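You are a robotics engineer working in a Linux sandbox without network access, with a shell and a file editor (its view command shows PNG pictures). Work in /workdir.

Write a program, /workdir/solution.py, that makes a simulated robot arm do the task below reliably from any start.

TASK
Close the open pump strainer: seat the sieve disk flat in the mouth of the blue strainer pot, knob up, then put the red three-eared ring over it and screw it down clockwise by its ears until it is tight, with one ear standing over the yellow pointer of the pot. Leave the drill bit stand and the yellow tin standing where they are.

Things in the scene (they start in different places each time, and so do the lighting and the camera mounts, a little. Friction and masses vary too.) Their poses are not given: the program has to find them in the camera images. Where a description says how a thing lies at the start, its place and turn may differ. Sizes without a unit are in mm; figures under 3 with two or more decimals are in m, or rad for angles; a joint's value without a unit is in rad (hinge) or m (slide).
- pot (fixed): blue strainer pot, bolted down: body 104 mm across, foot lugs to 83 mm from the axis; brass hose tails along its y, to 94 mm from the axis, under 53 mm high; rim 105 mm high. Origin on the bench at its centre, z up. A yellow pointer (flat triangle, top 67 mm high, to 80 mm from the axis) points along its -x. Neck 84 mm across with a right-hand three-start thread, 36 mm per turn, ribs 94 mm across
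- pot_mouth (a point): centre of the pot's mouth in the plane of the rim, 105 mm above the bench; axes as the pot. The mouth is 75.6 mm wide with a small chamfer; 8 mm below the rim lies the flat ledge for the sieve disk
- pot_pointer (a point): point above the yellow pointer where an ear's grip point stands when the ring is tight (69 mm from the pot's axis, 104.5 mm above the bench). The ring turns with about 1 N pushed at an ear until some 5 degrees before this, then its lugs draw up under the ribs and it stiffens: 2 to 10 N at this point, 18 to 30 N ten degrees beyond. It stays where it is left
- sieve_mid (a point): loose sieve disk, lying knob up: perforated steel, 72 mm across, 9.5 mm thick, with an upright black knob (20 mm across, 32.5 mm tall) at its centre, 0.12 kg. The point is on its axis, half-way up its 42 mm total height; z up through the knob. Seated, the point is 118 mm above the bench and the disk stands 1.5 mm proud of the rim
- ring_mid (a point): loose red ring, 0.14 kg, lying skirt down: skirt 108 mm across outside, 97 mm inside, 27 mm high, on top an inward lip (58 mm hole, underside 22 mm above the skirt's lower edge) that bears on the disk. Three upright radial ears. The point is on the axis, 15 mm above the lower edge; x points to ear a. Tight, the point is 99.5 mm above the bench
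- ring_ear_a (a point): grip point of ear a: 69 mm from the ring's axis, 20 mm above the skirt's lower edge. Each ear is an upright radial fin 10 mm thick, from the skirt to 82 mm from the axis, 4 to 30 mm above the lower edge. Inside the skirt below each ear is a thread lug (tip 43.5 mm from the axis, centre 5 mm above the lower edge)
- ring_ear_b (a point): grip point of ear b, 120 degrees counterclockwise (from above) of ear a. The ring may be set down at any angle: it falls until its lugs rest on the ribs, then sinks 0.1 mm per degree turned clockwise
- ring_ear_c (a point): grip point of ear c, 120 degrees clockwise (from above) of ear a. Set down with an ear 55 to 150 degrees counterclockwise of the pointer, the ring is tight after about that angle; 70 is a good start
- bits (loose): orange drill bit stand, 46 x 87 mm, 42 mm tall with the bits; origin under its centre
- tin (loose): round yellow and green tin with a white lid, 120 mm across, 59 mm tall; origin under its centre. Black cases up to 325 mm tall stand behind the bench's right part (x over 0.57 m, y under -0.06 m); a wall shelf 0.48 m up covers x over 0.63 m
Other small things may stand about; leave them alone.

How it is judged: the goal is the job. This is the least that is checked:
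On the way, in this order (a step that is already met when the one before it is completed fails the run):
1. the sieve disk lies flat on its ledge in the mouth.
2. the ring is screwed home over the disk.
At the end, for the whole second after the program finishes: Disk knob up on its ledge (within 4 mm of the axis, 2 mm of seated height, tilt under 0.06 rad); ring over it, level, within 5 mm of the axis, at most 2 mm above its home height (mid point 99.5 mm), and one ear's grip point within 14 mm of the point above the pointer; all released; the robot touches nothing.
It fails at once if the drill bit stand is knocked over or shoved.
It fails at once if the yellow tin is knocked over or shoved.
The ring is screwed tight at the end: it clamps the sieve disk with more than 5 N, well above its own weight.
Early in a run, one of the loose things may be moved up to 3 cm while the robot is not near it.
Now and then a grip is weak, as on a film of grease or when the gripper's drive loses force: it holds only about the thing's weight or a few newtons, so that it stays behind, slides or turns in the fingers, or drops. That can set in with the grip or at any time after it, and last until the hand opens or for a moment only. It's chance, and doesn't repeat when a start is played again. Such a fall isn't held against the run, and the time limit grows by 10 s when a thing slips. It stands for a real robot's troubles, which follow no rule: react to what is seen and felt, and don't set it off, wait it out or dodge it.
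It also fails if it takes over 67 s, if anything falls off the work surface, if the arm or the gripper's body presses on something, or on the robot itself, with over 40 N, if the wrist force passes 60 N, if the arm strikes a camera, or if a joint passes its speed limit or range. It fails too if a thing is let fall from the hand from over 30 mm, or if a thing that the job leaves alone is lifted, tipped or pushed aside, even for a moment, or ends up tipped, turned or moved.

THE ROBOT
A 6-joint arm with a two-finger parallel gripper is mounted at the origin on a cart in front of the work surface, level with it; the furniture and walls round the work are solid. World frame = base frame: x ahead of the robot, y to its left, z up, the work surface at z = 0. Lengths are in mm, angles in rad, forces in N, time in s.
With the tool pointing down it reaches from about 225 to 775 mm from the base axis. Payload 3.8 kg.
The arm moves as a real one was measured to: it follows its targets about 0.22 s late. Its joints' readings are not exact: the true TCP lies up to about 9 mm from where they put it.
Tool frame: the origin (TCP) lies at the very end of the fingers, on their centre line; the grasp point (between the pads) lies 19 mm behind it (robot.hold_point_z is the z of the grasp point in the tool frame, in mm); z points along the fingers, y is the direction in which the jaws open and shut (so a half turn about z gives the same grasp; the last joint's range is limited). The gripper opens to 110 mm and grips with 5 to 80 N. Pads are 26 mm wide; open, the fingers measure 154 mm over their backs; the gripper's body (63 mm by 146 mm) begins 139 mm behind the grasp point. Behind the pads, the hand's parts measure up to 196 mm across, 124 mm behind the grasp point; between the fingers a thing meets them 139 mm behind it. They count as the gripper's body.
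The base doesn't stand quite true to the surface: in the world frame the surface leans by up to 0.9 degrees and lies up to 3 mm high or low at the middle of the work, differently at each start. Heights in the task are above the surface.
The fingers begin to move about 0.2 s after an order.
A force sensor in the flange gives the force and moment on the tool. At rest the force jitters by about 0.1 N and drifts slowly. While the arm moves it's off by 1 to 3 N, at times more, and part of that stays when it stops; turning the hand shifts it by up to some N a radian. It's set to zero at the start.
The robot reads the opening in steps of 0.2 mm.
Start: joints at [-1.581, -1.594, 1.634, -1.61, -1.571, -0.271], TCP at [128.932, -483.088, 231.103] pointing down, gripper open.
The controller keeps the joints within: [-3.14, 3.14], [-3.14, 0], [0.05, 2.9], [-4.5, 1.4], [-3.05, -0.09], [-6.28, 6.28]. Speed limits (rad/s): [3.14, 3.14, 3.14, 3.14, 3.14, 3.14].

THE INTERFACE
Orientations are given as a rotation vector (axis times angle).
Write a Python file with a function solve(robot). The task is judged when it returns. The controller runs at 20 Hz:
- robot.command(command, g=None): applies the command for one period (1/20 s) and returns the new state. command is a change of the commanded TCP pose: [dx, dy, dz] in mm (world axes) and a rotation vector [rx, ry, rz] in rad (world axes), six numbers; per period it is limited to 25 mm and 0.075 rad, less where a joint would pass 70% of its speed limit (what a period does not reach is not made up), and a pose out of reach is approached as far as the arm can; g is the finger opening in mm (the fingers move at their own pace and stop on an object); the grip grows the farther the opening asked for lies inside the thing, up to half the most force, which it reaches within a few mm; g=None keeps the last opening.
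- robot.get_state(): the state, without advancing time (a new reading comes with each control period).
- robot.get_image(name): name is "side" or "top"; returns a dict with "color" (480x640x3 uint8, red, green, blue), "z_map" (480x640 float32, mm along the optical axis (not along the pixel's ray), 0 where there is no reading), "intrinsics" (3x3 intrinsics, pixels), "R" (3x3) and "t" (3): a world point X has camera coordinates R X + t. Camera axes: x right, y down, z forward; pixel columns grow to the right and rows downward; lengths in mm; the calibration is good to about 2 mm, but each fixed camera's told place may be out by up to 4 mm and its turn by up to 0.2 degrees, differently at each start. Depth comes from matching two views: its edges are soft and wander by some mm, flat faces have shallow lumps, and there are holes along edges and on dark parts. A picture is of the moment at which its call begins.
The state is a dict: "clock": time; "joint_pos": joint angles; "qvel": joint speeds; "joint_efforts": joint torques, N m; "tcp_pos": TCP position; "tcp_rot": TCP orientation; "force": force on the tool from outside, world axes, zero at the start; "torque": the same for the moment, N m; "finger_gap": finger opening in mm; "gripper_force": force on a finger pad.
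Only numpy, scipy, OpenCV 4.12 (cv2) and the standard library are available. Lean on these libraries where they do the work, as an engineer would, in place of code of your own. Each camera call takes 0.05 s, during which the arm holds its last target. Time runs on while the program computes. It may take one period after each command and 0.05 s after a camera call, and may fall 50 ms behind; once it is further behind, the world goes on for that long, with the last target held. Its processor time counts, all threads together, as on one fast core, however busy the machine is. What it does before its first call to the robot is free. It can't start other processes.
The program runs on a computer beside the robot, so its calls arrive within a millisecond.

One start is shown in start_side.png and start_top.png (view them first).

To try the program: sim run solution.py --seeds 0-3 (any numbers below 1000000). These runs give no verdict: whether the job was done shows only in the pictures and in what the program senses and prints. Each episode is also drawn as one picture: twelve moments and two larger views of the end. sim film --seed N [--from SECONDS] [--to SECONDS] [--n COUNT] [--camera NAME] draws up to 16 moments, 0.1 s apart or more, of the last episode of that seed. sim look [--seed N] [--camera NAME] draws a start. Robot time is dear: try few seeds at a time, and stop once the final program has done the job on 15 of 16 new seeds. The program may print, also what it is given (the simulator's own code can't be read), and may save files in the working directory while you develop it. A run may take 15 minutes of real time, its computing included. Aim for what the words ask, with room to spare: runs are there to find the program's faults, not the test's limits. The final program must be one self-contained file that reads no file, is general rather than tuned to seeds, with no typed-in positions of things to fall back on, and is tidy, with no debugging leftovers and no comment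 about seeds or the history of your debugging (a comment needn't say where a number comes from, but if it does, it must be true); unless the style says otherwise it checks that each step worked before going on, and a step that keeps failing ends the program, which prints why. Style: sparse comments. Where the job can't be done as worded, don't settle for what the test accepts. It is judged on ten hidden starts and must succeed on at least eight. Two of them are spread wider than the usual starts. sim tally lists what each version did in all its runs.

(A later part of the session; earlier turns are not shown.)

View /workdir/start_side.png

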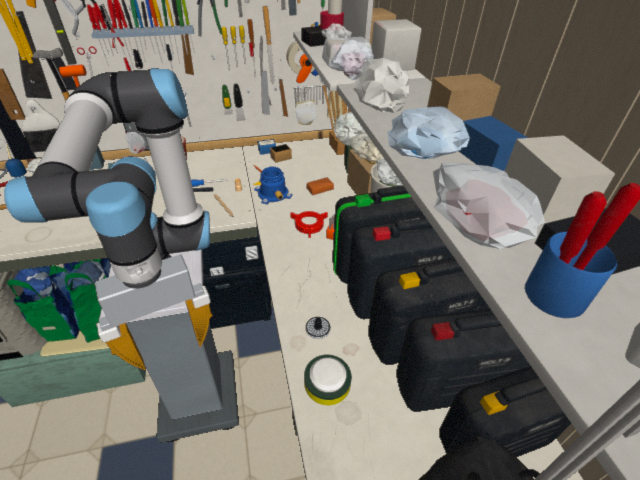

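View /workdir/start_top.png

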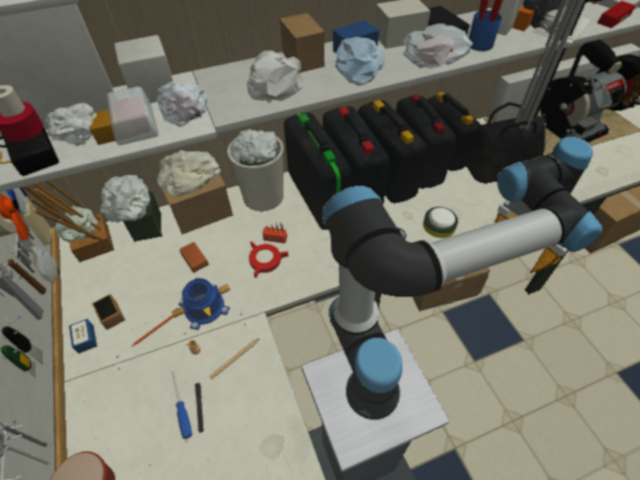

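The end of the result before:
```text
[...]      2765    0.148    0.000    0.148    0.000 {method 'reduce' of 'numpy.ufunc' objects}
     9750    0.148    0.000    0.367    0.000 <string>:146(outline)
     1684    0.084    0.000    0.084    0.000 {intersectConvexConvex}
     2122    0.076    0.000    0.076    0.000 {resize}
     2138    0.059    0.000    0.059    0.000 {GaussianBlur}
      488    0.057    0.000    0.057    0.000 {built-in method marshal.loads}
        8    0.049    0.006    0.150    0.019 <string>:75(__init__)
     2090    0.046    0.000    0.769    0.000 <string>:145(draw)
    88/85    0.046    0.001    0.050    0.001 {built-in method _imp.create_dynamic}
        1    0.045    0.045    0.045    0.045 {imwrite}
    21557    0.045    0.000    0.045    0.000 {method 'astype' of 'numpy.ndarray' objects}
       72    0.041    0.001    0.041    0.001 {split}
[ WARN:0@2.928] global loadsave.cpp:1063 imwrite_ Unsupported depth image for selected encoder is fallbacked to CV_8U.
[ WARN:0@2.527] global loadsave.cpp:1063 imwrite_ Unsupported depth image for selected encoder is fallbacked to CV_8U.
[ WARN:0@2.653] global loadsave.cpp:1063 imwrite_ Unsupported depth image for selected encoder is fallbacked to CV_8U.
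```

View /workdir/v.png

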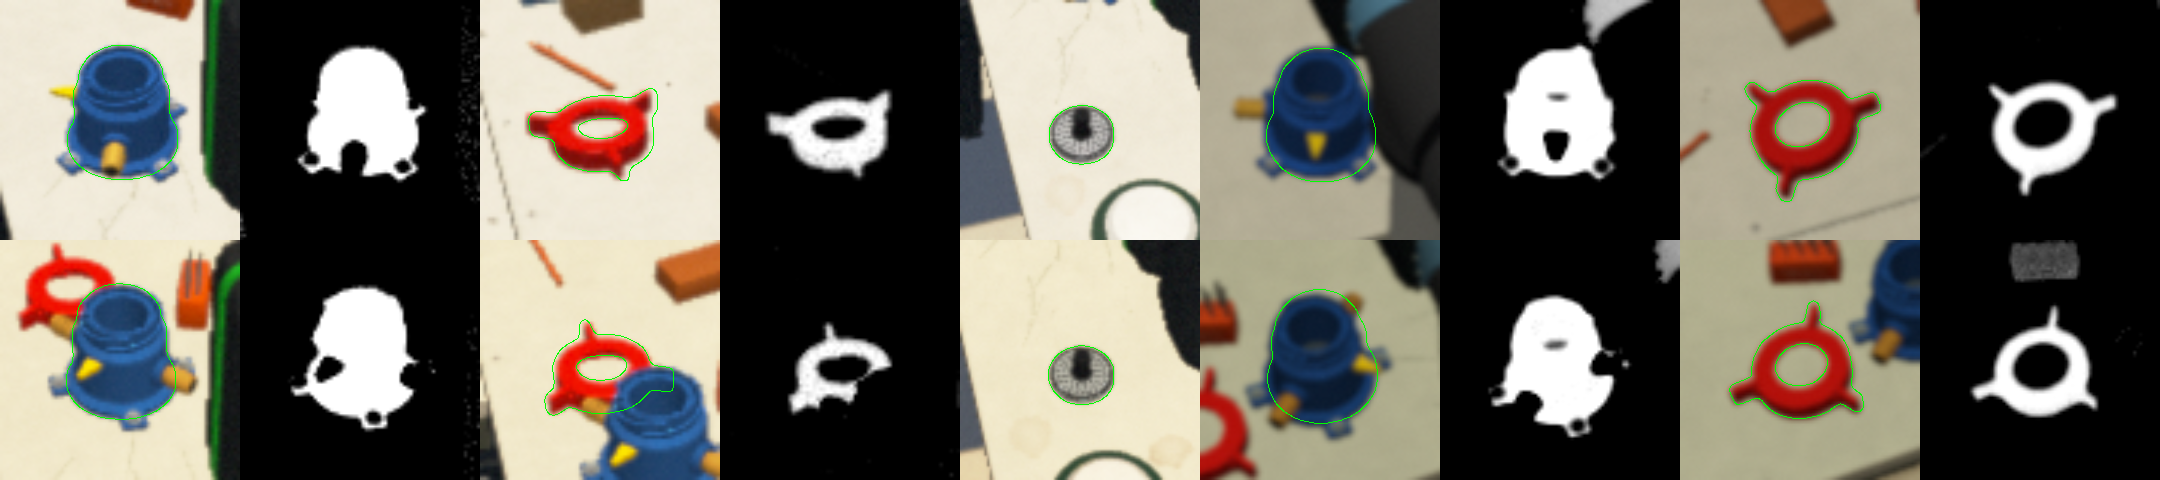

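```bash
cd /workdir; cat > p_arm.py <<'E'
# ---------------------------------------------------------------- motion

class Arm:
    """Moves the downward-pointing hand. Yaw is the bearing of the tool's x axis;
    the jaws open at right angles to it."""
    DT = 0.05

    def __init__(self, robot):
        self.robot = robot
        self.state = robot.get_state()
        self.target = np.array(self.state["tcp_pos"], float)
        self.yaw = self.yaw_now()

    @property
    def pos(self):
        return np.array(self.state["tcp_pos"], float)

    @property
    def force(self):
        return np.array(self.state["force"], float)

    @property
    def gap(self):
        return self.state["finger_gap"]

    def yaw_now(self):
        return bearing(Rotation.from_rotvec(self.state["tcp_rot"]).apply([1, 0, 0]))

    def step(self, target=None, yaw=None, gap=None):
        target = self.target if target is None else np.array(target, float)
        yaw = self.yaw if yaw is None else yaw
        self.state = self.robot.command(np.r_[target - self.target, 0, 0, yaw - self.yaw], gap)
        self.target, self.yaw = target, yaw

    def wait(self, seconds, gap=None):
        for _ in range(round(seconds / self.DT)):
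            self.step(gap=gap)

    def move(self, goal, yaw=None, gap=None, speed=400.0, accel=1200.0):
        start, yaw0 = self.target, self.yaw
        yaw = yaw0 if yaw is None else yaw
        r0,r1=np.hypot(*start[:2]),np.hypot(*goal[:2]); a0,a1=bearing(start),bearing(goal)
        length=np.hypot(np.hypot(r1-r0,(a1-a0)*max(r0,r1)),goal[2]-start[2])
        T=max(1.57*length/speed,1.57*abs(yaw-yaw0)/1.4,np.sqrt(5*length/accel),0.1)
        n=int(np.ceil(T/self.DT))
        for s in (1-np.cos(np.pi*np.arange(1,n+1)/n))/2:
            self.step(at_height(heading(a0+s*(a1-a0))*(r0+s*(r1-r0)),start[2]+s*(goal[2]-start[2])),yaw0+s*(yaw-yaw0),gap)
E
cat > p_log.py <<'E'

import pickle, os, time
class Rec:
    def __init__(s, robot):
        s.r=robot; s.log=[]; s.ims=[]; s.hold_point_z=robot.hold_point_z; s.p=np.array(robot.get_state()['tcp_pos'])
    def get_state(s): return s.r.get_state()
    def command(s,c,g=None):
        st=s.r.command(c,g); s.p=s.p+np.array(c[:3]); s.log.append((s.p,g,st)); return st
    def get_image(s,n):
        im=s.r.get_image(n); s.ims.append((n,s.r.get_state()['clock'],im)); return im
    def save(s):
        e=s.ims[0][2]; e=-e['R'].T@e['t']
        f='/workdir/data/r%d_%d.pkl'%(e[0]*10,e[2]*10)
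        pickle.dump((s.log,s.ims),open(f,'wb')); print(f)
E
cat > e1.py <<'E'
def solve(robot):
    robot=Rec(robot); np.set_printoptions(precision=2,suppress=True)
    arm=Arm(robot)
    vs=[View(robot.get_image(n)) for n in('side','top')]
    pot,pa=find_pot(vs); print(pot,pa,robot.get_state()['clock'],arm.yaw, vs[0].bench, vs[1].bench)
    z0=pot[:2]@vs[0].bench[:2]+vs[0].bench[2]
    arm.move(at_height(pot,z0+150),0,gap=0); arm.wait(.6)
    robot.get_image('side');robot.get_image('top')
    arm.move(at_height(pot,z0+90)); arm.wait(.6)
    c=arm.target.copy()
    for v in (10,25):
      for d in ([1,0,0],[-1,0,0],[0,1,0],[0,-1,0]):
        d=np.array(d,float); f0=arm.force
        for i in range(200):
            arm.step(arm.target+d*v*.05)
            if -(arm.force-f0)@d>2.5 or (arm.target-c)@d>45: break
        print(v,d,arm.state['clock'],arm.pos-c,arm.target-c,arm.force-f0)
        if v==10: arm.wait(.5); print('  ',arm.pos-c,arm.target-c,arm.force-f0)
        else: arm.step(arm.pos-d*2)
        arm.move(c); arm.wait(.4)
    arm.move(c+[0,0,35]); arm.move(c+[0,40,35]); arm.wait(.4); f0=arm.force
    for i in range(80):
        arm.step(arm.target-UP*.5)
        if (arm.force-f0)[2]>2: break
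    print(arm.state['clock'],arm.pos,arm.target,arm.force-f0); arm.step(arm.pos+UP*2); arm.wait(.5)
    arm.move(c+[0,0,80]); arm.wait(1.5,110); arm.wait(1.5,20)
    robot.save()
E
cat p_head.py p_vision.py p_arm.py p_log.py e1.py > exp.py; sim run exp.py --seeds 1
```

```text
seed 1: stopped at 4.80 s: the force at the wrist passed 60 N (4.8 s, 0.07 s of it while the program computed)
  peaks (forces smoothed over 0.04 s; joint_speed as a share of its limit): {'wrist_N': 60.11, 'joint_speed': 0.54}
  printed:
    [518.87  57.3    0.  ] 3.9793506945470716 0.175 1.831588653588824 [-0.01 -0.    3.61] [-0.01  0.   -1.36]
seed 1 drawn, picture: /workdir/pics/film_3_1.png
1 run
```

```bash
cd /workdir; sim film --seed 1 --from 3.8 --to 4.8 --n 6 --camera side
```

View /workdir/pics/film_3_1.png

```text
picture: /workdir/pics/part_0_1.png
```

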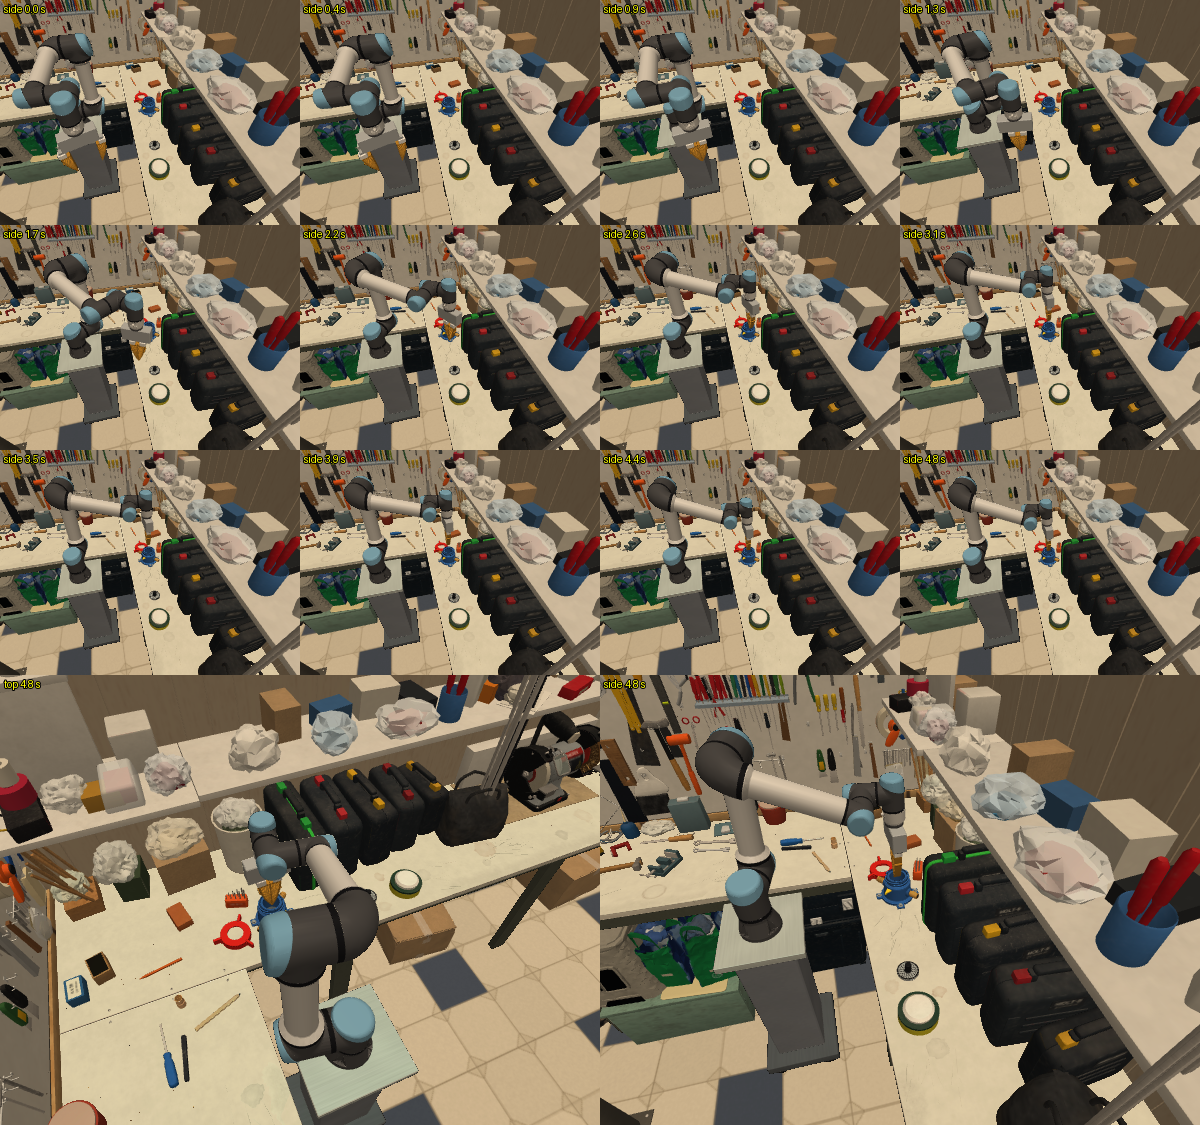

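```bash
cd /workdir; python3 - <<'E'
s=open('e1.py').read()
s=s.replace("    arm.move(at_height(pot,z0+90)); arm.wait(.6)\n","""    arm.move(at_height(pot,z0+120)); arm.wait(.6); f0=arm.force
    for i in range(60):
        arm.step(arm.target-UP*.5); print(arm.state['clock'],arm.pos,arm.target,arm.force-f0,arm.state['torque'],arm.gap)
        if np.linalg.norm(arm.force-f0)>4:
            arm.step(arm.pos+UP*3); break
    for i in range(12):
        arm.step(); print(arm.state['clock'],arm.pos,arm.target,arm.force-f0,arm.state['torque'])
    robot.get_image('side');robot.get_image('top')
""").replace("def solve(robot):\n    robot=Rec(robot);","def solve(robot):\n    robot=Rec(robot)\n    try: run(robot)\n    finally: robot.save()\ndef run(robot):\n   ").replace("    robot.save()\n","")
open('e1.py','w').write(s)
E
cat p_head.py p_vision.py p_arm.py p_log.py e1.py > exp.py; sim run exp.py --seeds 1
```

```text
seed 1: ran (45.25 s)
  peaks (forces smoothed over 0.04 s; joint_speed as a share of its limit): {'wrist_N': 11.28, 'joint_speed': 0.54}
  printed:
    [518.87  57.3    0.  ] 3.9793506945470716 0.1 1.831588653588824 [-0.01 -0.    3.61] [-0.01  0.   -1.36]
    4.8 [518.86  57.31 117.33] [518.87  57.3  116.79] [0.05 0.03 0.04] [-0.    0.06  0.  ] 0.372
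    4.85 [518.87  57.3  117.29] [518.87  57.3  116.29] [ 0.11 -0.14  0.03] [0.01 0.07 0.  ] 0.372
    4.9 [518.89  57.29 117.14] [518.87  57.3  115.79] [-0.18 -0.22  0.29] [0.   0.06 0.  ] 0.372
    4.95 [518.89  57.29 116.88] [518.87  57.3  115.29] [-0.11 -0.53  0.06] [0.   0.07 0.  ] 0.372
    5.0 [518.89  57.29 116.55] [518.87  57.3  114.79] [-0.27 -0.61  0.21] [ 0.    0.07 -0.  ] 0.372
    5.05 [518.88  57.3  116.15] [518.87  57.3  114.29] [-0.27 -0.21  0.17] [ 0.    0.05 -0.  ] 0.372
    5.1 [518.88  57.3  115.72] [518.87  57.3  113.79] [ 0.01  0.15 -0.08] [ 0.    0.05 -0.  ] 0.372
    5.15 [518.87  57.3  115.27] [518.87  57.3  113.29] [ 0.11 -0.1   0.55] [0.01 0.06 0.  ] 0.372
    5.2 [518.87  57.3  114.79] [518.87  57.3  112.79] [0.03 0.08 0.26] [-0.    0.06  0.  ] 0.372
    5.25 [518.87  57.3  114.31] [518.87  57.3  112.29] [-0.07  0.22 -0.12] [0.01 0.05 0.01] 0.372
    5.3 [518.86  57.3  113.81] [518.87  57.3  111.79] [ 0.01 -0.15  0.27] [-0.    0.05  0.01] 0.372
    5.35 [518.87  57.3  113.33] [518.87  57.3  111.29] [-0.01 -0.24  0.18] [ 0.01  0.05 -0.  ] 0.372
    5.4 [518.87  57.3  112.84] [518.87  57.3  110.79] [-0.03 -0.3   0.24] [0.   0.05 0.  ] 0.372
    5.45 [518.88  57.31 112.34] [518.87  57.3  110.29] [-0.04 -0.32  0.15] [ 0.    0.06 -0.01] 0.372
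    5.5 [518.86  57.31 111.84] [518.87  57.3  109.79] [-0.03 -0.41  0.24] [ 0.01  0.06 -0.  ] 0.372
    5.55 [518.87  57.31 111.35] [518.87  57.3  109.29] [ 0.22 -0.15  0.3 ] [0.   0.06 0.01] 0.372
    5.6 [518.87  57.3  110.84] [518.87  57.3  108.79] [-0.26  0.12  0.05] [0.   0.06 0.01] 0.372
    5.65 [518.87  57.3  110.34] [518.87  57.3  108.29] [-0.14 -0.1  -0.2 ] [0.01 0.06 0.  ] 0.372
    5.7 [518.87  57.3  109.85] [518.87  57.3  107.79] [-0.2  -0.19 -0.  ] [0.01 0.06 0.  ] 0.372
    5.75 [518.87  57.29 109.35] [518.87  57.3  107.29] [0.02 0.25 0.1 ] [-0.01  0.06 -0.  ] 0.372
    5.8 [518.87  57.3  108.84] [518.87  57.3  106.79] [ 0.03 -0.25  0.2 ] [ 0.    0.06 -0.  ] 0.372
    5.85 [518.88  57.31 108.35] [518.87  57.3  106.29] [-0.11 -0.21  0.11] [0.   0.06 0.  ] 0.372
    5.9 [518.87  57.3  107.84] [518.87  57.3  105.79] [-0.26  0.03  0.1 ] [0.   0.06 0.01] 0.372
    5.95 [518.86  57.3  107.34] [518.87  57.3  105.29] [-0.44  0.08 -0.12] [0.   0.05 0.  ] 0.372
    6.0 [518.86  57.3  106.84] [518.87  57.3  104.79] [-0.8  -0.47  0.29] [0.   0.06 0.  ] 0.372
    6.05 [518.87  57.3  106.34] [518.87  57.3  104.29] [ 0.04 -0.18  0.28] [ 0.01  0.06 -0.  ] 0.372
    6.1 [518.87  57.31 105.84] [518.87  57.3  103.79] [-0.17  0.07  0.28] [0.   0.05 0.01] 0.372
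    6.15 [518.86  57.29 105.34] [518.87  57.3  103.29] [-0.12  0.04  0.03] [0.01 0.06 0.  ] 0.372
    6.2 [518.88  57.3  104.85] [518.87  57.3  102.79] [-0.38  0.24  0.2 ] [0.01 0.06 0.  ] 0.372
    6.25 [518.87  57.3  104.34] [518.87  57.3  102.29] [-0.27  0.27  0.34] [ 0.01  0.06 -0.  ] 0.372
    6.3 [518.86  57.3  103.83] [518.87  57.3  101.79] [-0.2  -0.03 -0.19] [-0.    0.06  0.01] 0.372
    6.35 [518.87  57.3  103.35] [518.87  57.3  101.29] [-0.46 -0.21 -0.31] [0.01 0.07 0.  ] 0.372
    6.4 [518.87  57.29 102.85] [518.87  57.3  100.79] [-0.35  0.1   0.27] [0.   0.06 0.01] 0.372
    6.45 [518.87  57.31 102.34] [518.87  57.3  100.29] [-0.08 -0.04 -0.04] [-0.    0.06  0.01] 0.372
    6.5 [518.87  57.29 101.84] [518.87  57.3   99.79] [ 0.13 -0.29 -0.06] [0.   0.07 0.  ] 0.372
    6.55 [518.87  57.3  101.34] [518.87  57.3   99.29] [0.22 0.25 0.14] [0.01 0.06 0.01] 0.372
    6.6 [518.87  57.3  100.84] [518.87  57.3   98.79] [ 0.3   0.12 -0.14] [0.01 0.06 0.01] 0.372
    6.65 [518.88  57.31 100.35] [518.87  57.3   98.29] [ 0.19 -0.02  0.12] [0.01 0.05 0.01] 0.372
    6.7 [518.87  57.31  99.85] [518.87  57.3   97.79] [-0.23 -0.41  0.31] [0.   0.06 0.01] 0.372
    6.75 [518.87  57.31  99.35] [518.87  57.3   97.29] [0.25 0.01 0.21] [0.01 0.07 0.  ] 0.372
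    6.8 [518.87  57.3   98.84] [518.87  57.3   96.79] [ 0.03  0.13 -0.34] [0.   0.06 0.01] 0.372
    6.85 [518.87  57.3   98.34] [518.87  57.3   96.29] [ 0.12  0.25 -0.07] [0.01 0.06 0.01] 0.372
    6.9 [518.88  57.3   97.85] [518.87  57.3   95.79] [ 0.12  0.01 -0.1 ] [0.01 0.07 0.01] 0.372
    6.95 [518.87  57.31  97.34] [518.87  57.3   95.29] [0.01 0.22 0.12] [0.01 0.05 0.  ] 0.372
    7.0 [518.87  57.3   96.84] [518.87  57.3   94.79] [0.33 0.   0.2 ] [0.   0.05 0.01] 0.372
    7.05 [518.87  57.3   96.34] [518.87  57.3   94.29] [ 0.6  -0.26 -0.19] [0.01 0.07 0.01] 0.372
    7.1 [518.88  57.29  95.85] [518.87  57.3   93.79] [ 0.06 -0.2   0.1 ] [0.01 0.06 0.01] 0.372
    7.15 [518.87  57.3   95.34] [518.87  57.3   93.29] [0.02 0.07 0.24] [ 0.01  0.06 -0.  ] 0.372
    7.2 [518.88  57.3   94.86] [518.87  57.3   92.79] [-0.21 -0.27 -0.01] [ 0.01  0.06 -0.  ] 0.372
    7.25 [518.88  57.31  94.35] [518.87  57.3   92.29] [-0.23 -0.3   0.03] [ 0.01  0.06 -0.  ] 0.372
    7.3 [518.86  57.3   93.84] [518.87  57.3   91.79] [-0.18 -0.48 -0.19] [-0.    0.06  0.  ] 0.372
    7.35 [518.88  57.29  93.36] [518.87  57.3   91.29] [-0.55 -0.49  1.37] [ 0.01  0.12 -0.01] 0.372
    7.4 [518.96  57.28  92.98] [518.87  57.3   90.79] [-1.5  -0.19  5.89] [ 0.06  0.6  -0.  ] 0.372
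    7.5 [519.    57.28  92.8 ] [518.96  57.28  95.98] [-3.45  0.25  9.  ] [ 0.1   1.12 -0.01]
    7.55 [518.96  57.29  93.36] [518.96  57.28  95.98] [-1.01 -0.3   1.31] [ 0.03  0.31 -0.  ]
    7.6 [518.94  57.29  93.98] [518.96  57.28  95.98] [-0.01 -0.04 -0.2 ] [ 0.    0.07 -0.01]
    7.65 [518.94  57.29  94.57] [518.96  57.28  95.98] [ 0.12 -0.44 -0.13] [0.   0.06 0.  ]
    7.7 [518.96  57.28  95.03] [518.96  57.28  95.98] [ 0.24 -0.36 -0.1 ] [0.   0.06 0.01]
    7.75 [518.97  57.29  95.36] [518.96  57.28  95.98] [ 0.18 -0.58  0.15] [0.01 0.07 0.  ]
    7.8 [518.97  57.28  95.59] [518.96  57.28  95.98] [ 0.06 -0.21  0.29] [ 0.01  0.06 -0.  ]
    7.85 [518.98  57.3   95.73] [518.96  57.28  95.98] [ 0.09 -0.01 -0.14] [0.01 0.06 0.  ]
    7.9 [518.98  57.29  95.82] [518.96  57.28  95.98] [ 0.19 -0.21 -0.2 ] [ 0.01  0.07 -0.  ]
    7.95 [518.96  57.28  95.88] [518.96  57.28  95.98] [ 0.31 -0.27 -0.21] [0.   0.07 0.  ]
    8.0 [518.96  57.29  95.91] [518.96  57.28  95.98] [ 0.26 -0.15  0.03] [ 0.01  0.06 -0.  ]
    8.05 [518.97  57.29  95.95] [518.96  57.28  95.98] [ 0.25 -0.06 -0.14] [ 0.01  0.07 -0.  ]
    10 [1. 0. 0.] 11.2 [28.24  0.02 -0.09] [30.5  0.   0. ] [-3.02 -0.02  0.43]
       [29.35  0.05 -0.38] [30.5  0.   0. ] [-10.71  -0.52   3.37]
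    10 [-1.  0.  0.] 15.35 [-26.15   0.01   0.13] [-28.5   0.    0. ] [ 3.73  0.   -0.81]
       [-27.24   0.01   0.54] [-28.5   0.    0. ] [10.29  0.46 -2.46]
    10 [0. 1. 0.] 20.1 [ 0.06 32.69  0.05] [-0. 35.  0.] [ 0.28 -3.17  0.12]
       [ 0.21 33.73  0.2 ] [-0. 35.  0.] [-0.03 -9.11  1.5 ]
    10 [ 0. -1.  0.] 24.9 [  0.07 -32.59   0.02] [ -0. -35.   0.] [0.77 3.51 0.5 ]
       [  0.15 -33.6    0.08] [ -0. -35.   0.] [ 1.23 10.03  2.08]
    25 [1. 0. 0.] 27.55 [28.44  0.02 -0.05] [33.75 -0.    0.  ] [-3.63 -0.15  0.82]
    25 [-1.  0.  0.] 29.6 [-26.01   0.     0.05] [-31.25   0.     0.  ] [ 2.69  0.3  -0.16]
    25 [0. 1. 0.] 31.95 [ 0.09 33.22  0.07] [-0.   38.75  0.  ] [-0.01 -5.91  1.24]
    25 [ 0. -1.  0.] 34.35 [  0.11 -33.13   0.04] [ -0.   -38.75   0.  ] [1.11 5.45 1.23]
    39.8 [519.04  97.3   99.64] [518.96  97.28  97.48] [-0.16  1.3   2.32]
    /workdir/data/r3089_9910.pkl
seed 1 drawn, picture: /workdir/pics/film_4_1.png
1 run
```

```bash
cd /workdir; cat > lg.py <<'E'
import pickle,sys,numpy as np
from scipy.spatial.transform import Rotation as Ro
np.set_printoptions(precision=2,suppress=True,linewidth=200)
log,ims=pickle.load(open(sys.argv[1],'rb'))[:2]
st=int(sys.argv[3]) if len(sys.argv)>3 else 1
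for w in sys.argv[2].split(','):
    a,b=map(float,w.split('-'))
    for p,g,s in [l for l in log if a<=l[2]['clock']<=b][::st]:
        x=Ro.from_rotvec(s['tcp_rot']).apply([1,0,0])
        print('%.2f'%s['clock'],p,s['tcp_pos'],'%.1f'%np.degrees(np.arctan2(x[1],x[0])),s['force'],np.array2string(s['torque'],precision=3),g,'%.1f %.1f'%(s['finger_gap'],s['gripper_force']))
    print()
E
python3 lg.py data/r3089_9910.pkl 7.2-7.6,11-11.7,19.9-20.6,27.4-27.9,39.5-40.1; python3 lg.py data/r3089_9910.pkl 0-4.8,42-45 2
```

```text
7.20 [518.87  57.3   92.79] [518.88  57.3   94.86] 0.0 [-5.02  1.4   0.23] [ 0.006  0.064 -0.001] None 0.4 0.0
7.25 [518.87  57.3   92.29] [518.88  57.31  94.35] 0.0 [-5.04  1.37  0.28] [ 0.009  0.065 -0.002] None 0.4 0.0
7.30 [518.87  57.3   91.79] [518.86  57.3   93.84] 0.0 [-4.99  1.19  0.06] [-0.     0.063  0.001] None 0.4 0.0
7.35 [518.87  57.3   91.29] [518.88  57.29  93.36] 0.0 [-5.36  1.18  1.62] [ 0.01   0.121 -0.007] None 0.4 0.7
7.40 [518.87  57.3   90.79] [518.96  57.28  92.98] 0.0 [-6.31  1.48  6.13] [ 0.06   0.601 -0.002] None 0.4 2.9
7.45 [518.96  57.28  95.98] [519.04  57.28  92.7 ] 0.0 [-8.12  1.87 10.68] [ 0.11   1.176 -0.005] None 0.4 5.1
7.50 [518.96  57.28  95.98] [519.    57.28  92.8 ] 0.0 [-8.26  1.92  9.25] [ 0.1    1.122 -0.008] None 0.4 4.5
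7.55 [518.96  57.28  95.98] [518.96  57.29  93.36] 0.0 [-5.82  1.37  1.56] [ 0.027  0.308 -0.001] None 0.4 0.7
7.60 [518.96  57.28  95.98] [518.94  57.29  93.98] 0.0 [-4.82  1.63  0.04] [ 0.005  0.069 -0.007] None 0.4 0.0

11.00 [547.46  57.28  95.98] [545.4   57.29  95.99] -0.0 [-4.95  1.28 -0.08] [ 0.005  0.068 -0.001] None 0.4 0.0
11.05 [547.96  57.28  95.98] [545.9   57.29  95.98] 0.0 [-5.1   1.79  0.07] [ 0.005  0.071 -0.004] None 0.4 0.0
11.10 [548.46  57.28  95.98] [546.4   57.28  95.98] -0.0 [-5.17  1.65  0.04] [-0.001  0.112  0.004] None 0.4 0.1
11.15 [548.96  57.28  95.98] [546.84  57.29  95.96] 0.0 [-6.05  1.59 -0.34] [ 0.015  0.462 -0.001] None 0.4 0.5
11.20 [549.46  57.28  95.98] [547.19  57.31  95.89] 0.0 [-7.58  1.59  0.53] [0.028 0.941 0.   ] None 0.4 1.2
11.25 [549.46  57.28  95.98] [547.52  57.31  95.82] 0.0 [-9.15  1.49  0.95] [ 0.004  1.457 -0.001] None 0.4 2.0
11.30 [549.46  57.28  95.98] [547.8   57.31  95.75] 0.0 [-11.03   1.46   1.28] [ 0.006  2.032 -0.006] None 0.4 2.9
11.35 [549.46  57.28  95.98] [547.99  57.32  95.69] 0.0 [-12.14   1.5    1.93] [-0.009  2.505 -0.009] None 0.4 3.6
11.40 [549.46  57.28  95.98] [548.1   57.31  95.65] 0.0 [-13.21   1.36   2.63] [-0.022  2.859 -0.009] None 0.4 4.1
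11.45 [549.46  57.28  95.98] [548.18  57.32  95.62] 0.0 [-13.98   1.26   2.95] [-0.027  3.097 -0.013] None 0.4 4.5
11.50 [549.46  57.28  95.98] [548.23  57.32  95.61] 0.0 [-14.5    1.28   3.09] [-0.035  3.256 -0.015] None 0.4 4.7
11.55 [549.46  57.28  95.98] [548.26  57.33  95.61] 0.0 [-14.66   1.35   3.4 ] [-0.034  3.355 -0.021] None 0.4 4.9
11.60 [549.46  57.28  95.98] [548.27  57.33  95.59] 0.0 [-15.02   1.39   3.46] [-0.035  3.426 -0.017] None 0.4 5.0
11.65 [549.46  57.28  95.98] [548.29  57.32  95.59] 0.0 [-15.05   1.26   3.34] [-0.034  3.463 -0.015] None 0.4 5.0
11.70 [549.46  57.28  95.98] [548.3   57.34  95.59] 0.0 [-15.27   1.09   3.47] [-0.038  3.49  -0.011] None 0.4 5.1

19.90 [518.96  90.28  95.98] [518.95  88.23  95.98] 0.0 [-4.89  1.06 -0.37] [ 0.     0.07  -0.011] None 0.4 0.0
19.95 [518.96  90.78  95.98] [518.96  88.72  95.97] -0.0 [-4.79  1.    0.01] [-0.026  0.072 -0.003] None 0.4 0.1
20.00 [518.96  91.28  95.98] [518.96  89.2   95.98] 0.0 [-4.77  0.66  0.  ] [-0.18   0.056  0.001] None 0.4 0.3
20.05 [518.96  91.78  95.98] [518.99  89.61  96.  ] -0.0 [-4.97 -0.36  0.16] [-0.496  0.037 -0.001] None 0.4 0.7
20.10 [518.96  92.28  95.98] [519.02  89.97  96.02] -0.0 [-4.86 -1.53  0.07] [-0.908  0.047  0.003] None 0.4 1.3
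20.15 [518.96  92.28  95.98] [519.06  90.29  96.06] -0.0 [-4.94 -3.06  0.73] [-1.398  0.048 -0.   ] None 0.4 2.0
20.20 [518.96  92.28  95.98] [519.09  90.54  96.09] -0.0 [-4.84 -4.16  1.46] [-1.881  0.067  0.004] None 0.4 2.7
20.25 [518.96  92.28  95.98] [519.11  90.73  96.12] -0.0 [-4.76 -5.58  1.32] [-2.251  0.09   0.004] None 0.4 3.3
20.30 [518.96  92.28  95.98] [519.13  90.84  96.14] -0.0 [-5.06 -6.31  1.13] [-2.511  0.105  0.007] None 0.4 3.6
20.35 [518.96  92.28  95.98] [519.14  90.92  96.15] -0.0 [-4.86 -6.88  1.45] [-2.656  0.119  0.008] None 0.4 3.9
20.40 [518.96  92.28  95.98] [519.15  90.96  96.17] -0.0 [-5.13 -7.28  1.45] [-2.77   0.126  0.007] None 0.4 4.0
20.45 [518.96  92.28  95.98] [519.16  90.99  96.17] -0.0 [-4.84 -7.24  1.31] [-2.85   0.138  0.003] None 0.4 4.1
20.50 [518.96  92.28  95.98] [519.16  91.    96.17] -0.0 [-4.99 -7.43  1.46] [-2.9   0.14  0.01] None 0.4 4.2
20.55 [518.96  92.28  95.98] [519.16  91.01  96.18] -0.0 [-5.01 -7.65  1.38] [-2.933  0.14   0.003] None 0.4 4.2
20.60 [518.96  92.28  95.98] [519.16  91.01  96.17] -0.0 [-5.17 -7.46  1.45] [-2.957  0.147  0.009] None 0.4 4.3

27.40 [548.96  57.28  95.98] [543.81  57.27  95.99] 0.0 [-5.02  1.93 -0.1 ] [0.009 0.074 0.002] None 0.4 0.0
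27.45 [550.21  57.28  95.98] [545.06  57.29  95.98] 0.0 [-5.01  1.78 -0.64] [ 0.008  0.076 -0.   ] None 0.4 0.0
27.50 [551.46  57.28  95.98] [546.3   57.29  95.98] 0.0 [-5.4   1.33  0.11] [ 0.005  0.089 -0.   ] None 0.4 0.0
27.55 [552.71  57.28  95.98] [547.4   57.3   95.93] 0.0 [-8.47  1.31  0.56] [ 0.02   1.256 -0.007] None 0.4 1.7
27.60 [545.4   57.3   95.93] [548.17  57.3   95.74] 0.0 [-13.53   1.57   2.59] [-0.007  2.98  -0.008] None 0.4 4.4
27.65 [544.09  57.31  95.93] [548.35  57.29  95.58] 0.0 [-14.96   1.4    3.98] [-0.001  3.456 -0.013] None 0.4 5.4
27.70 [540.42  57.32  95.94] [547.77  57.25  95.62] 0.0 [-10.33   1.35   2.63] [-0.029  1.961 -0.005] None 0.4 3.1
27.75 [535.12  57.33  95.95] [546.71  57.26  95.73] -0.0 [-5.84  1.61  0.87] [-0.074  0.379 -0.004] None 0.4 0.7
27.80 [529.23  57.32  95.96] [544.91  57.26  95.9 ] -0.0 [-4.34  1.24  0.07] [-0.004 -0.063  0.005] None 0.4 0.0
27.85 [523.93  57.31  95.97] [541.88  57.27  95.94] -0.0 [-4.08  1.84  0.08] [ 0.007 -0.023  0.008] None 0.4 0.0
27.90 [520.26  57.29  95.98] [537.99  57.27  95.97] -0.0 [-4.03  1.37 -0.4 ] [0.008 0.025 0.006] None 0.4 0.0

39.50 [518.96  97.28 100.48] [518.96  97.28 102.54] 0.0 [-5.12  1.56  0.34] [0.004 0.058 0.004] None 0.4 0.0
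39.55 [518.96  97.28  99.98] [518.95  97.29 102.02] 0.0 [-4.85  1.72  0.75] [ 0.007  0.062 -0.   ] None 0.4 0.0
39.60 [518.96  97.28  99.48] [518.96  97.29 101.54] -0.0 [-4.77  1.37  0.41] [0.003 0.067 0.001] None 0.4 0.0
39.65 [518.96  97.28  98.98] [518.95  97.29 101.03] 0.0 [-4.42  1.67  0.43] [0.002 0.062 0.008] None 0.4 0.0
39.70 [518.96  97.28  98.48] [518.97  97.29 100.54] 0.0 [-4.81  1.85  0.87] [-0.001  0.07   0.005] None 0.4 0.2
39.75 [518.96  97.28  97.98] [519.    97.28 100.08] -0.0 [-4.91  1.76  1.59] [0.027 0.093 0.003] None 0.4 0.6
39.80 [518.96  97.28  97.48] [519.04  97.3   99.64] 0.0 [-5.07  2.36  2.59] [0.105 0.134 0.006] None 0.4 1.2
39.85 [519.04  97.3  101.64] [519.1   97.32  99.22] 0.0 [-5.46  2.06  3.33] [0.139 0.186 0.   ] None 0.4 1.7
39.90 [519.04  97.3  101.64] [519.06  97.33  99.09] 0.0 [-5.65  1.81  3.2 ] [0.146 0.172 0.006] None 0.4 1.9
39.95 [519.04  97.3  101.64] [519.06  97.34  99.57] 0.0 [-5.18  1.46  2.06] [0.111 0.167 0.   ] None 0.4 1.2
40.00 [519.04  97.3  101.64] [519.07  97.33 100.15] 0.0 [-5.22  1.66  0.78] [ 0.034  0.138 -0.006] None 0.4 0.5
40.05 [519.04  97.3  101.64] [519.06  97.3  100.61] 0.0 [-4.95  1.25  0.45] [ 0.003  0.102 -0.   ] None 0.4 0.2
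40.10 [519.04  97.3  101.64] [519.06  97.29 100.96] -0.0 [-5.04  1.24  0.28] [0.007 0.087 0.002] None 0.4 0.0

0.15 [ 129.42 -482.97  231.04] [ 128.93 -483.08  231.1 ] 104.9 [0.06 0.   0.  ] [ 0.004  0.005 -0.004] 0 110.5 0.0
0.25 [ 133.33 -482.04  230.57] [ 129.19 -483.03  231.08] 104.9 [-0.21  0.02 -0.4 ] [-0.014  0.042  0.002] 0 110.5 0.0
0.35 [ 141.08 -480.09  229.62] [ 130.93 -482.63  230.86] 104.6 [-0.56  0.22  0.44] [-0.017  0.073 -0.006] 0 101.4 0.0
0.45 [ 152.55 -476.95  228.22] [ 135.41 -481.54  230.31] 103.9 [-1.12  0.07  0.42] [-0.014  0.094  0.008] 0 64.9 0.0
0.55 [ 167.53 -472.41  226.38] [ 143.21 -479.55  229.34] 102.7 [-0.61  0.65  0.69] [-0.033  0.101  0.006] 0 23.6 0.0
0.65 [ 185.75 -466.19  224.12] [ 154.5  -476.42  227.98] 101.0 [-0.86  0.02 -0.73] [-0.028  0.096  0.002] 0 3.0 0.0
0.75 [ 206.85 -457.99  221.46] [ 169.21 -471.92  226.16] 98.7 [-0.75  0.29 -1.61] [-0.04   0.095  0.016] 0 0.4 0.0
0.85 [ 230.41 -447.49  218.43] [ 187.11 -465.74  223.93] 95.9 [-1.76 -0.97 -0.18] [-0.046  0.081  0.013] 0 0.4 0.0
0.95 [ 255.92 -434.43  215.07] [ 207.87 -457.6   221.31] 92.7 [-1.03 -0.55  0.07] [-0.049  0.084  0.016] 0 0.4 0.0
1.05 [ 282.82 -418.58  211.42] [ 231.07 -447.23  218.32] 88.9 [-2.39 -1.1   1.16] [-0.07   0.063  0.004] 0 0.4 0.0
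1.15 [ 310.48 -399.79  207.52] [ 256.23 -434.32  215.  ] 84.8 [-2.79 -1.63 -1.58] [-0.075  0.055  0.014] 0 0.4 0.0
1.25 [ 338.26 -378.03  203.41] [ 282.8  -418.67  211.41] 80.3 [-1.54 -0.99  0.4 ] [-0.074  0.043  0.02 ] 0 0.4 0.0
1.35 [ 365.51 -353.36  199.14] [ 310.16 -400.1   207.54] 75.5 [-1.92 -1.1   0.67] [-0.07   0.03   0.014] 0 0.4 0.0
1.45 [ 391.61 -326.01  194.76] [ 337.66 -378.62  203.49] 70.4 [-0.25  0.02 -0.6 ] [-0.075  0.011  0.024] 0 0.4 0.0
1.55 [ 415.99 -296.29  190.31] [ 364.68 -354.27  199.26] 65.1 [-2.3  -0.27  0.3 ] [-0.063  0.003  0.023] 0 0.4 0.0
1.65 [ 438.17 -264.65  185.85] [ 390.62 -327.23  194.91] 59.7 [-3.23  0.81 -0.5 ] [-0.068 -0.009  0.02 ] 0 0.4 0.0
1.75 [ 457.78 -231.64  181.43] [ 414.88 -297.88  190.52] 54.1 [-3.1  -0.37 -0.7 ] [-0.057 -0.02   0.022] 0 0.4 0.0
1.85 [ 474.59 -197.88  177.09] [ 436.99 -266.59  186.09] 48.6 [-1.95 -0.07  2.96] [-0.035 -0.021  0.019] 0 0.4 0.0
1.95 [ 488.49 -164.02  172.9 ] [ 456.61 -233.92  181.71] 43.1 [-1.39  0.4  -0.81] [-0.024 -0.031  0.018] 0 0.4 0.0
2.05 [ 499.52 -130.73  168.89] [ 473.46 -200.49  177.4 ] 37.7 [-3.29 -0.06  0.34] [-0.002 -0.025  0.009] 0 0.4 0.0
2.15 [507.84 -98.67 165.11] [ 487.45 -166.94  173.23] 32.5 [-2.97  1.78 -0.51] [ 0.019 -0.028  0.01 ] 0 0.4 0.0
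2.25 [513.72 -68.45 161.6 ] [ 498.62 -133.9   169.24] 27.5 [-1.77  0.84 -0.82] [ 0.038 -0.016  0.014] 0 0.4 0.0
2.35 [517.51 -40.61 158.4 ] [ 507.11 -102.09  165.5 ] 22.8 [-3.64  0.97  0.65] [ 0.049 -0.013  0.008] 0 0.4 0.0
2.45 [519.61 -15.64 155.55] [513.16 -72.03 162.  ] 18.5 [-4.1  -0.49  0.31] [0.065 0.001 0.001] 0 0.4 0.0
2.55 [520.46   6.09 153.09] [517.12 -44.3  158.82] 14.5 [-4.19  1.44 -0.83] [0.075 0.013 0.008] 0 0.4 0.0
2.65 [520.47  24.24 151.03] [519.38 -19.39 155.97] 10.9 [-3.89  1.53  0.91] [ 0.101  0.027 -0.002] 0 0.4 0.0
2.75 [520.03  38.58 149.41] [520.38   2.31 153.52] 7.8 [-4.39  1.    1.29] [ 0.093  0.035 -0.001] 0 0.4 0.0
2.85 [519.47  48.95 148.23] [520.52  20.51 151.46] 5.3 [-4.06  1.32  0.12] [ 0.11   0.048 -0.002] 0 0.4 0.0
2.95 [519.03  55.21 147.52] [520.17  34.95 149.81] 3.2 [-5.73  1.27  0.2 ] [ 0.1    0.065 -0.001] 0 0.4 0.0
3.05 [518.87  57.3  147.29] [519.66  45.43 148.63] 1.7 [-4.75  1.01 -0.58] [0.114 0.073 0.001] 0 0.4 0.0
3.15 [518.87  57.3  147.29] [519.25  51.89 147.9 ] 0.8 [-4.46  1.94  0.21] [0.099 0.073 0.005] None 0.4 0.0
3.25 [518.87  57.3  147.29] [519.03  55.04 147.55] 0.4 [-4.28  1.81 -0.54] [0.047 0.062 0.005] None 0.4 0.0
3.35 [518.87  57.3  147.29] [518.93  56.38 147.4 ] 0.2 [-5.19  0.94  0.03] [0.021 0.069 0.002] None 0.4 0.0
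3.45 [518.87  57.3  147.29] [518.9   56.92 147.34] 0.1 [-5.03  1.61  0.19] [ 0.011  0.058 -0.01 ] None 0.4 0.0
3.55 [518.87  57.3  147.29] [518.88  57.15 147.3 ] 0.0 [-4.57  1.62  0.01] [ 0.013  0.066 -0.002] None 0.4 0.0
3.65 [518.87  57.3  147.29] [518.86  57.25 147.29] 0.0 [-4.77  1.43 -0.18] [0.009 0.072 0.002] None 0.4 0.0
3.85 [518.87  57.3  142.89] [518.89  57.29 147.21] 0.0 [-4.64  1.63 -0.01] [ 0.01   0.067 -0.001] None 0.4 0.0
3.95 [518.87  57.3  132.29] [519.01  57.28 145.5 ] 0.0 [-5.18  1.29  0.17] [0.002 0.067 0.006] None 0.4 0.0
4.05 [518.87  57.3  121.68] [519.08  57.27 139.87] 0.0 [-4.78  2.14  0.85] [-0.     0.058 -0.004] None 0.4 0.0
4.15 [518.87  57.3  117.29] [519.02  57.28 131.46] -0.0 [-4.52  1.35  0.49] [0.007 0.057 0.003] None 0.4 0.0
4.25 [518.87  57.3  117.29] [518.85  57.3  124.15] 0.0 [-4.86  1.04 -0.54] [0.012 0.057 0.009] None 0.4 0.0
4.35 [518.87  57.3  117.29] [518.86  57.3  120.25] -0.0 [-5.07  1.74  0.18] [0.006 0.072 0.005] None 0.4 0.0
4.45 [518.87  57.3  117.29] [518.83  57.31 118.48] 0.0 [-5.09  1.33  0.07] [ 0.     0.061 -0.005] None 0.4 0.0
4.55 [518.87  57.3  117.29] [518.84  57.31 117.75] 0.0 [-4.71  1.48  0.1 ] [ 0.009  0.069 -0.001] None 0.4 0.0
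4.65 [518.87  57.3  117.29] [518.87  57.3  117.48] -0.0 [-4.84  1.15  0.34] [0.008 0.059 0.001] None 0.4 0.0
4.75 [518.87  57.3  117.29] [518.86  57.3  117.36] 0.0 [-4.81  1.67  0.25] [ 0.009  0.063 -0.003] None 0.4 0.0

42.00 [518.96  57.28 175.98] [518.95  57.29 175.98] -0.0 [-4.98  1.73  0.15] [0.016 0.068 0.01 ] 110 109.9 0.0
42.10 [518.96  57.28 175.98] [518.96  57.29 175.98] 0.0 [-4.92  1.77 -0.03] [0.009 0.071 0.004] 110 109.9 0.0
42.20 [518.96  57.28 175.98] [518.95  57.28 175.98] 0.0 [-4.97  1.86 -0.1 ] [0.009 0.068 0.006] 110 109.9 0.0
42.30 [518.96  57.28 175.98] [518.95  57.28 175.98] -0.0 [-4.87  1.81 -0.28] [0.014 0.068 0.008] 110 109.9 0.0
42.40 [518.96  57.28 175.98] [518.96  57.28 175.98] -0.0 [-5.16  1.73  0.05] [0.008 0.072 0.009] 110 109.9 0.0
42.50 [518.96  57.28 175.98] [518.95  57.28 175.98] 0.0 [-4.96  1.79 -0.06] [0.02  0.073 0.   ] 20 109.9 0.0
42.60 [518.96  57.28 175.98] [518.96  57.29 175.97] -0.0 [-5.13  1.85 -0.19] [0.003 0.075 0.006] 20 109.9 0.0
42.70 [518.96  57.28 175.98] [518.96  57.28 175.98] -0.0 [-4.78  1.94 -0.09] [0.011 0.077 0.009] 20 100.8 0.0
42.80 [518.96  57.28 175.98] [518.97  57.29 175.99] 0.0 [-4.84  1.69  0.01] [0.001 0.065 0.01 ] 20 64.5 0.0
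42.90 [518.96  57.28 175.98] [518.95  57.29 175.98] 0.0 [-4.95  1.83 -0.13] [0.023 0.057 0.002] 20 28.5 0.0
43.00 [518.96  57.28 175.98] [518.94  57.29 175.97] 0.0 [-4.89  1.75 -0.09] [0.01  0.065 0.005] 20 21.0 0.0
43.10 [518.96  57.28 175.98] [518.96  57.29 175.99] 0.0 [-5.06  1.83 -0.04] [0.004 0.067 0.014] 20 20.1 0.0
43.20 [518.96  57.28 175.98] [518.96  57.28 175.98] -0.0 [-4.89  1.86 -0.12] [0.01 0.07 0.  ] 20 20.1 0.0
43.30 [518.96  57.28 175.98] [518.95  57.28 175.97] -0.0 [-4.88  1.98 -0.02] [ 0.002  0.073 -0.002] 20 20.1 0.0
43.40 [518.96  57.28 175.98] [518.95  57.28 175.98] 0.0 [-5.22  1.81 -0.01] [0.007 0.072 0.007] 20 20.1 0.0
43.50 [518.96  57.28 175.98] [518.96  57.29 175.98] 0.0 [-5.01  1.72 -0.  ] [0.008 0.07  0.003] 20 20.1 0.0
43.60 [518.96  57.28 175.98] [518.96  57.28 175.99] 0.0 [-4.99  1.75 -0.09] [0.007 0.07  0.006] 20 20.1 0.0
43.70 [518.96  57.28 175.98] [518.95  57.29 175.97] -0.0 [-4.97  1.74 -0.09] [0.    0.076 0.004] 20 20.1 0.0
43.80 [518.96  57.28 175.98] [518.95  57.29 175.98] 0.0 [-5.24  1.64 -0.09] [-0.     0.068  0.003] 20 20.1 0.0
43.90 [518.96  57.28 175.98] [518.95  57.28 175.98] 0.0 [-5.01  1.62 -0.23] [0.013 0.072 0.009] 20 20.1 0.0
```

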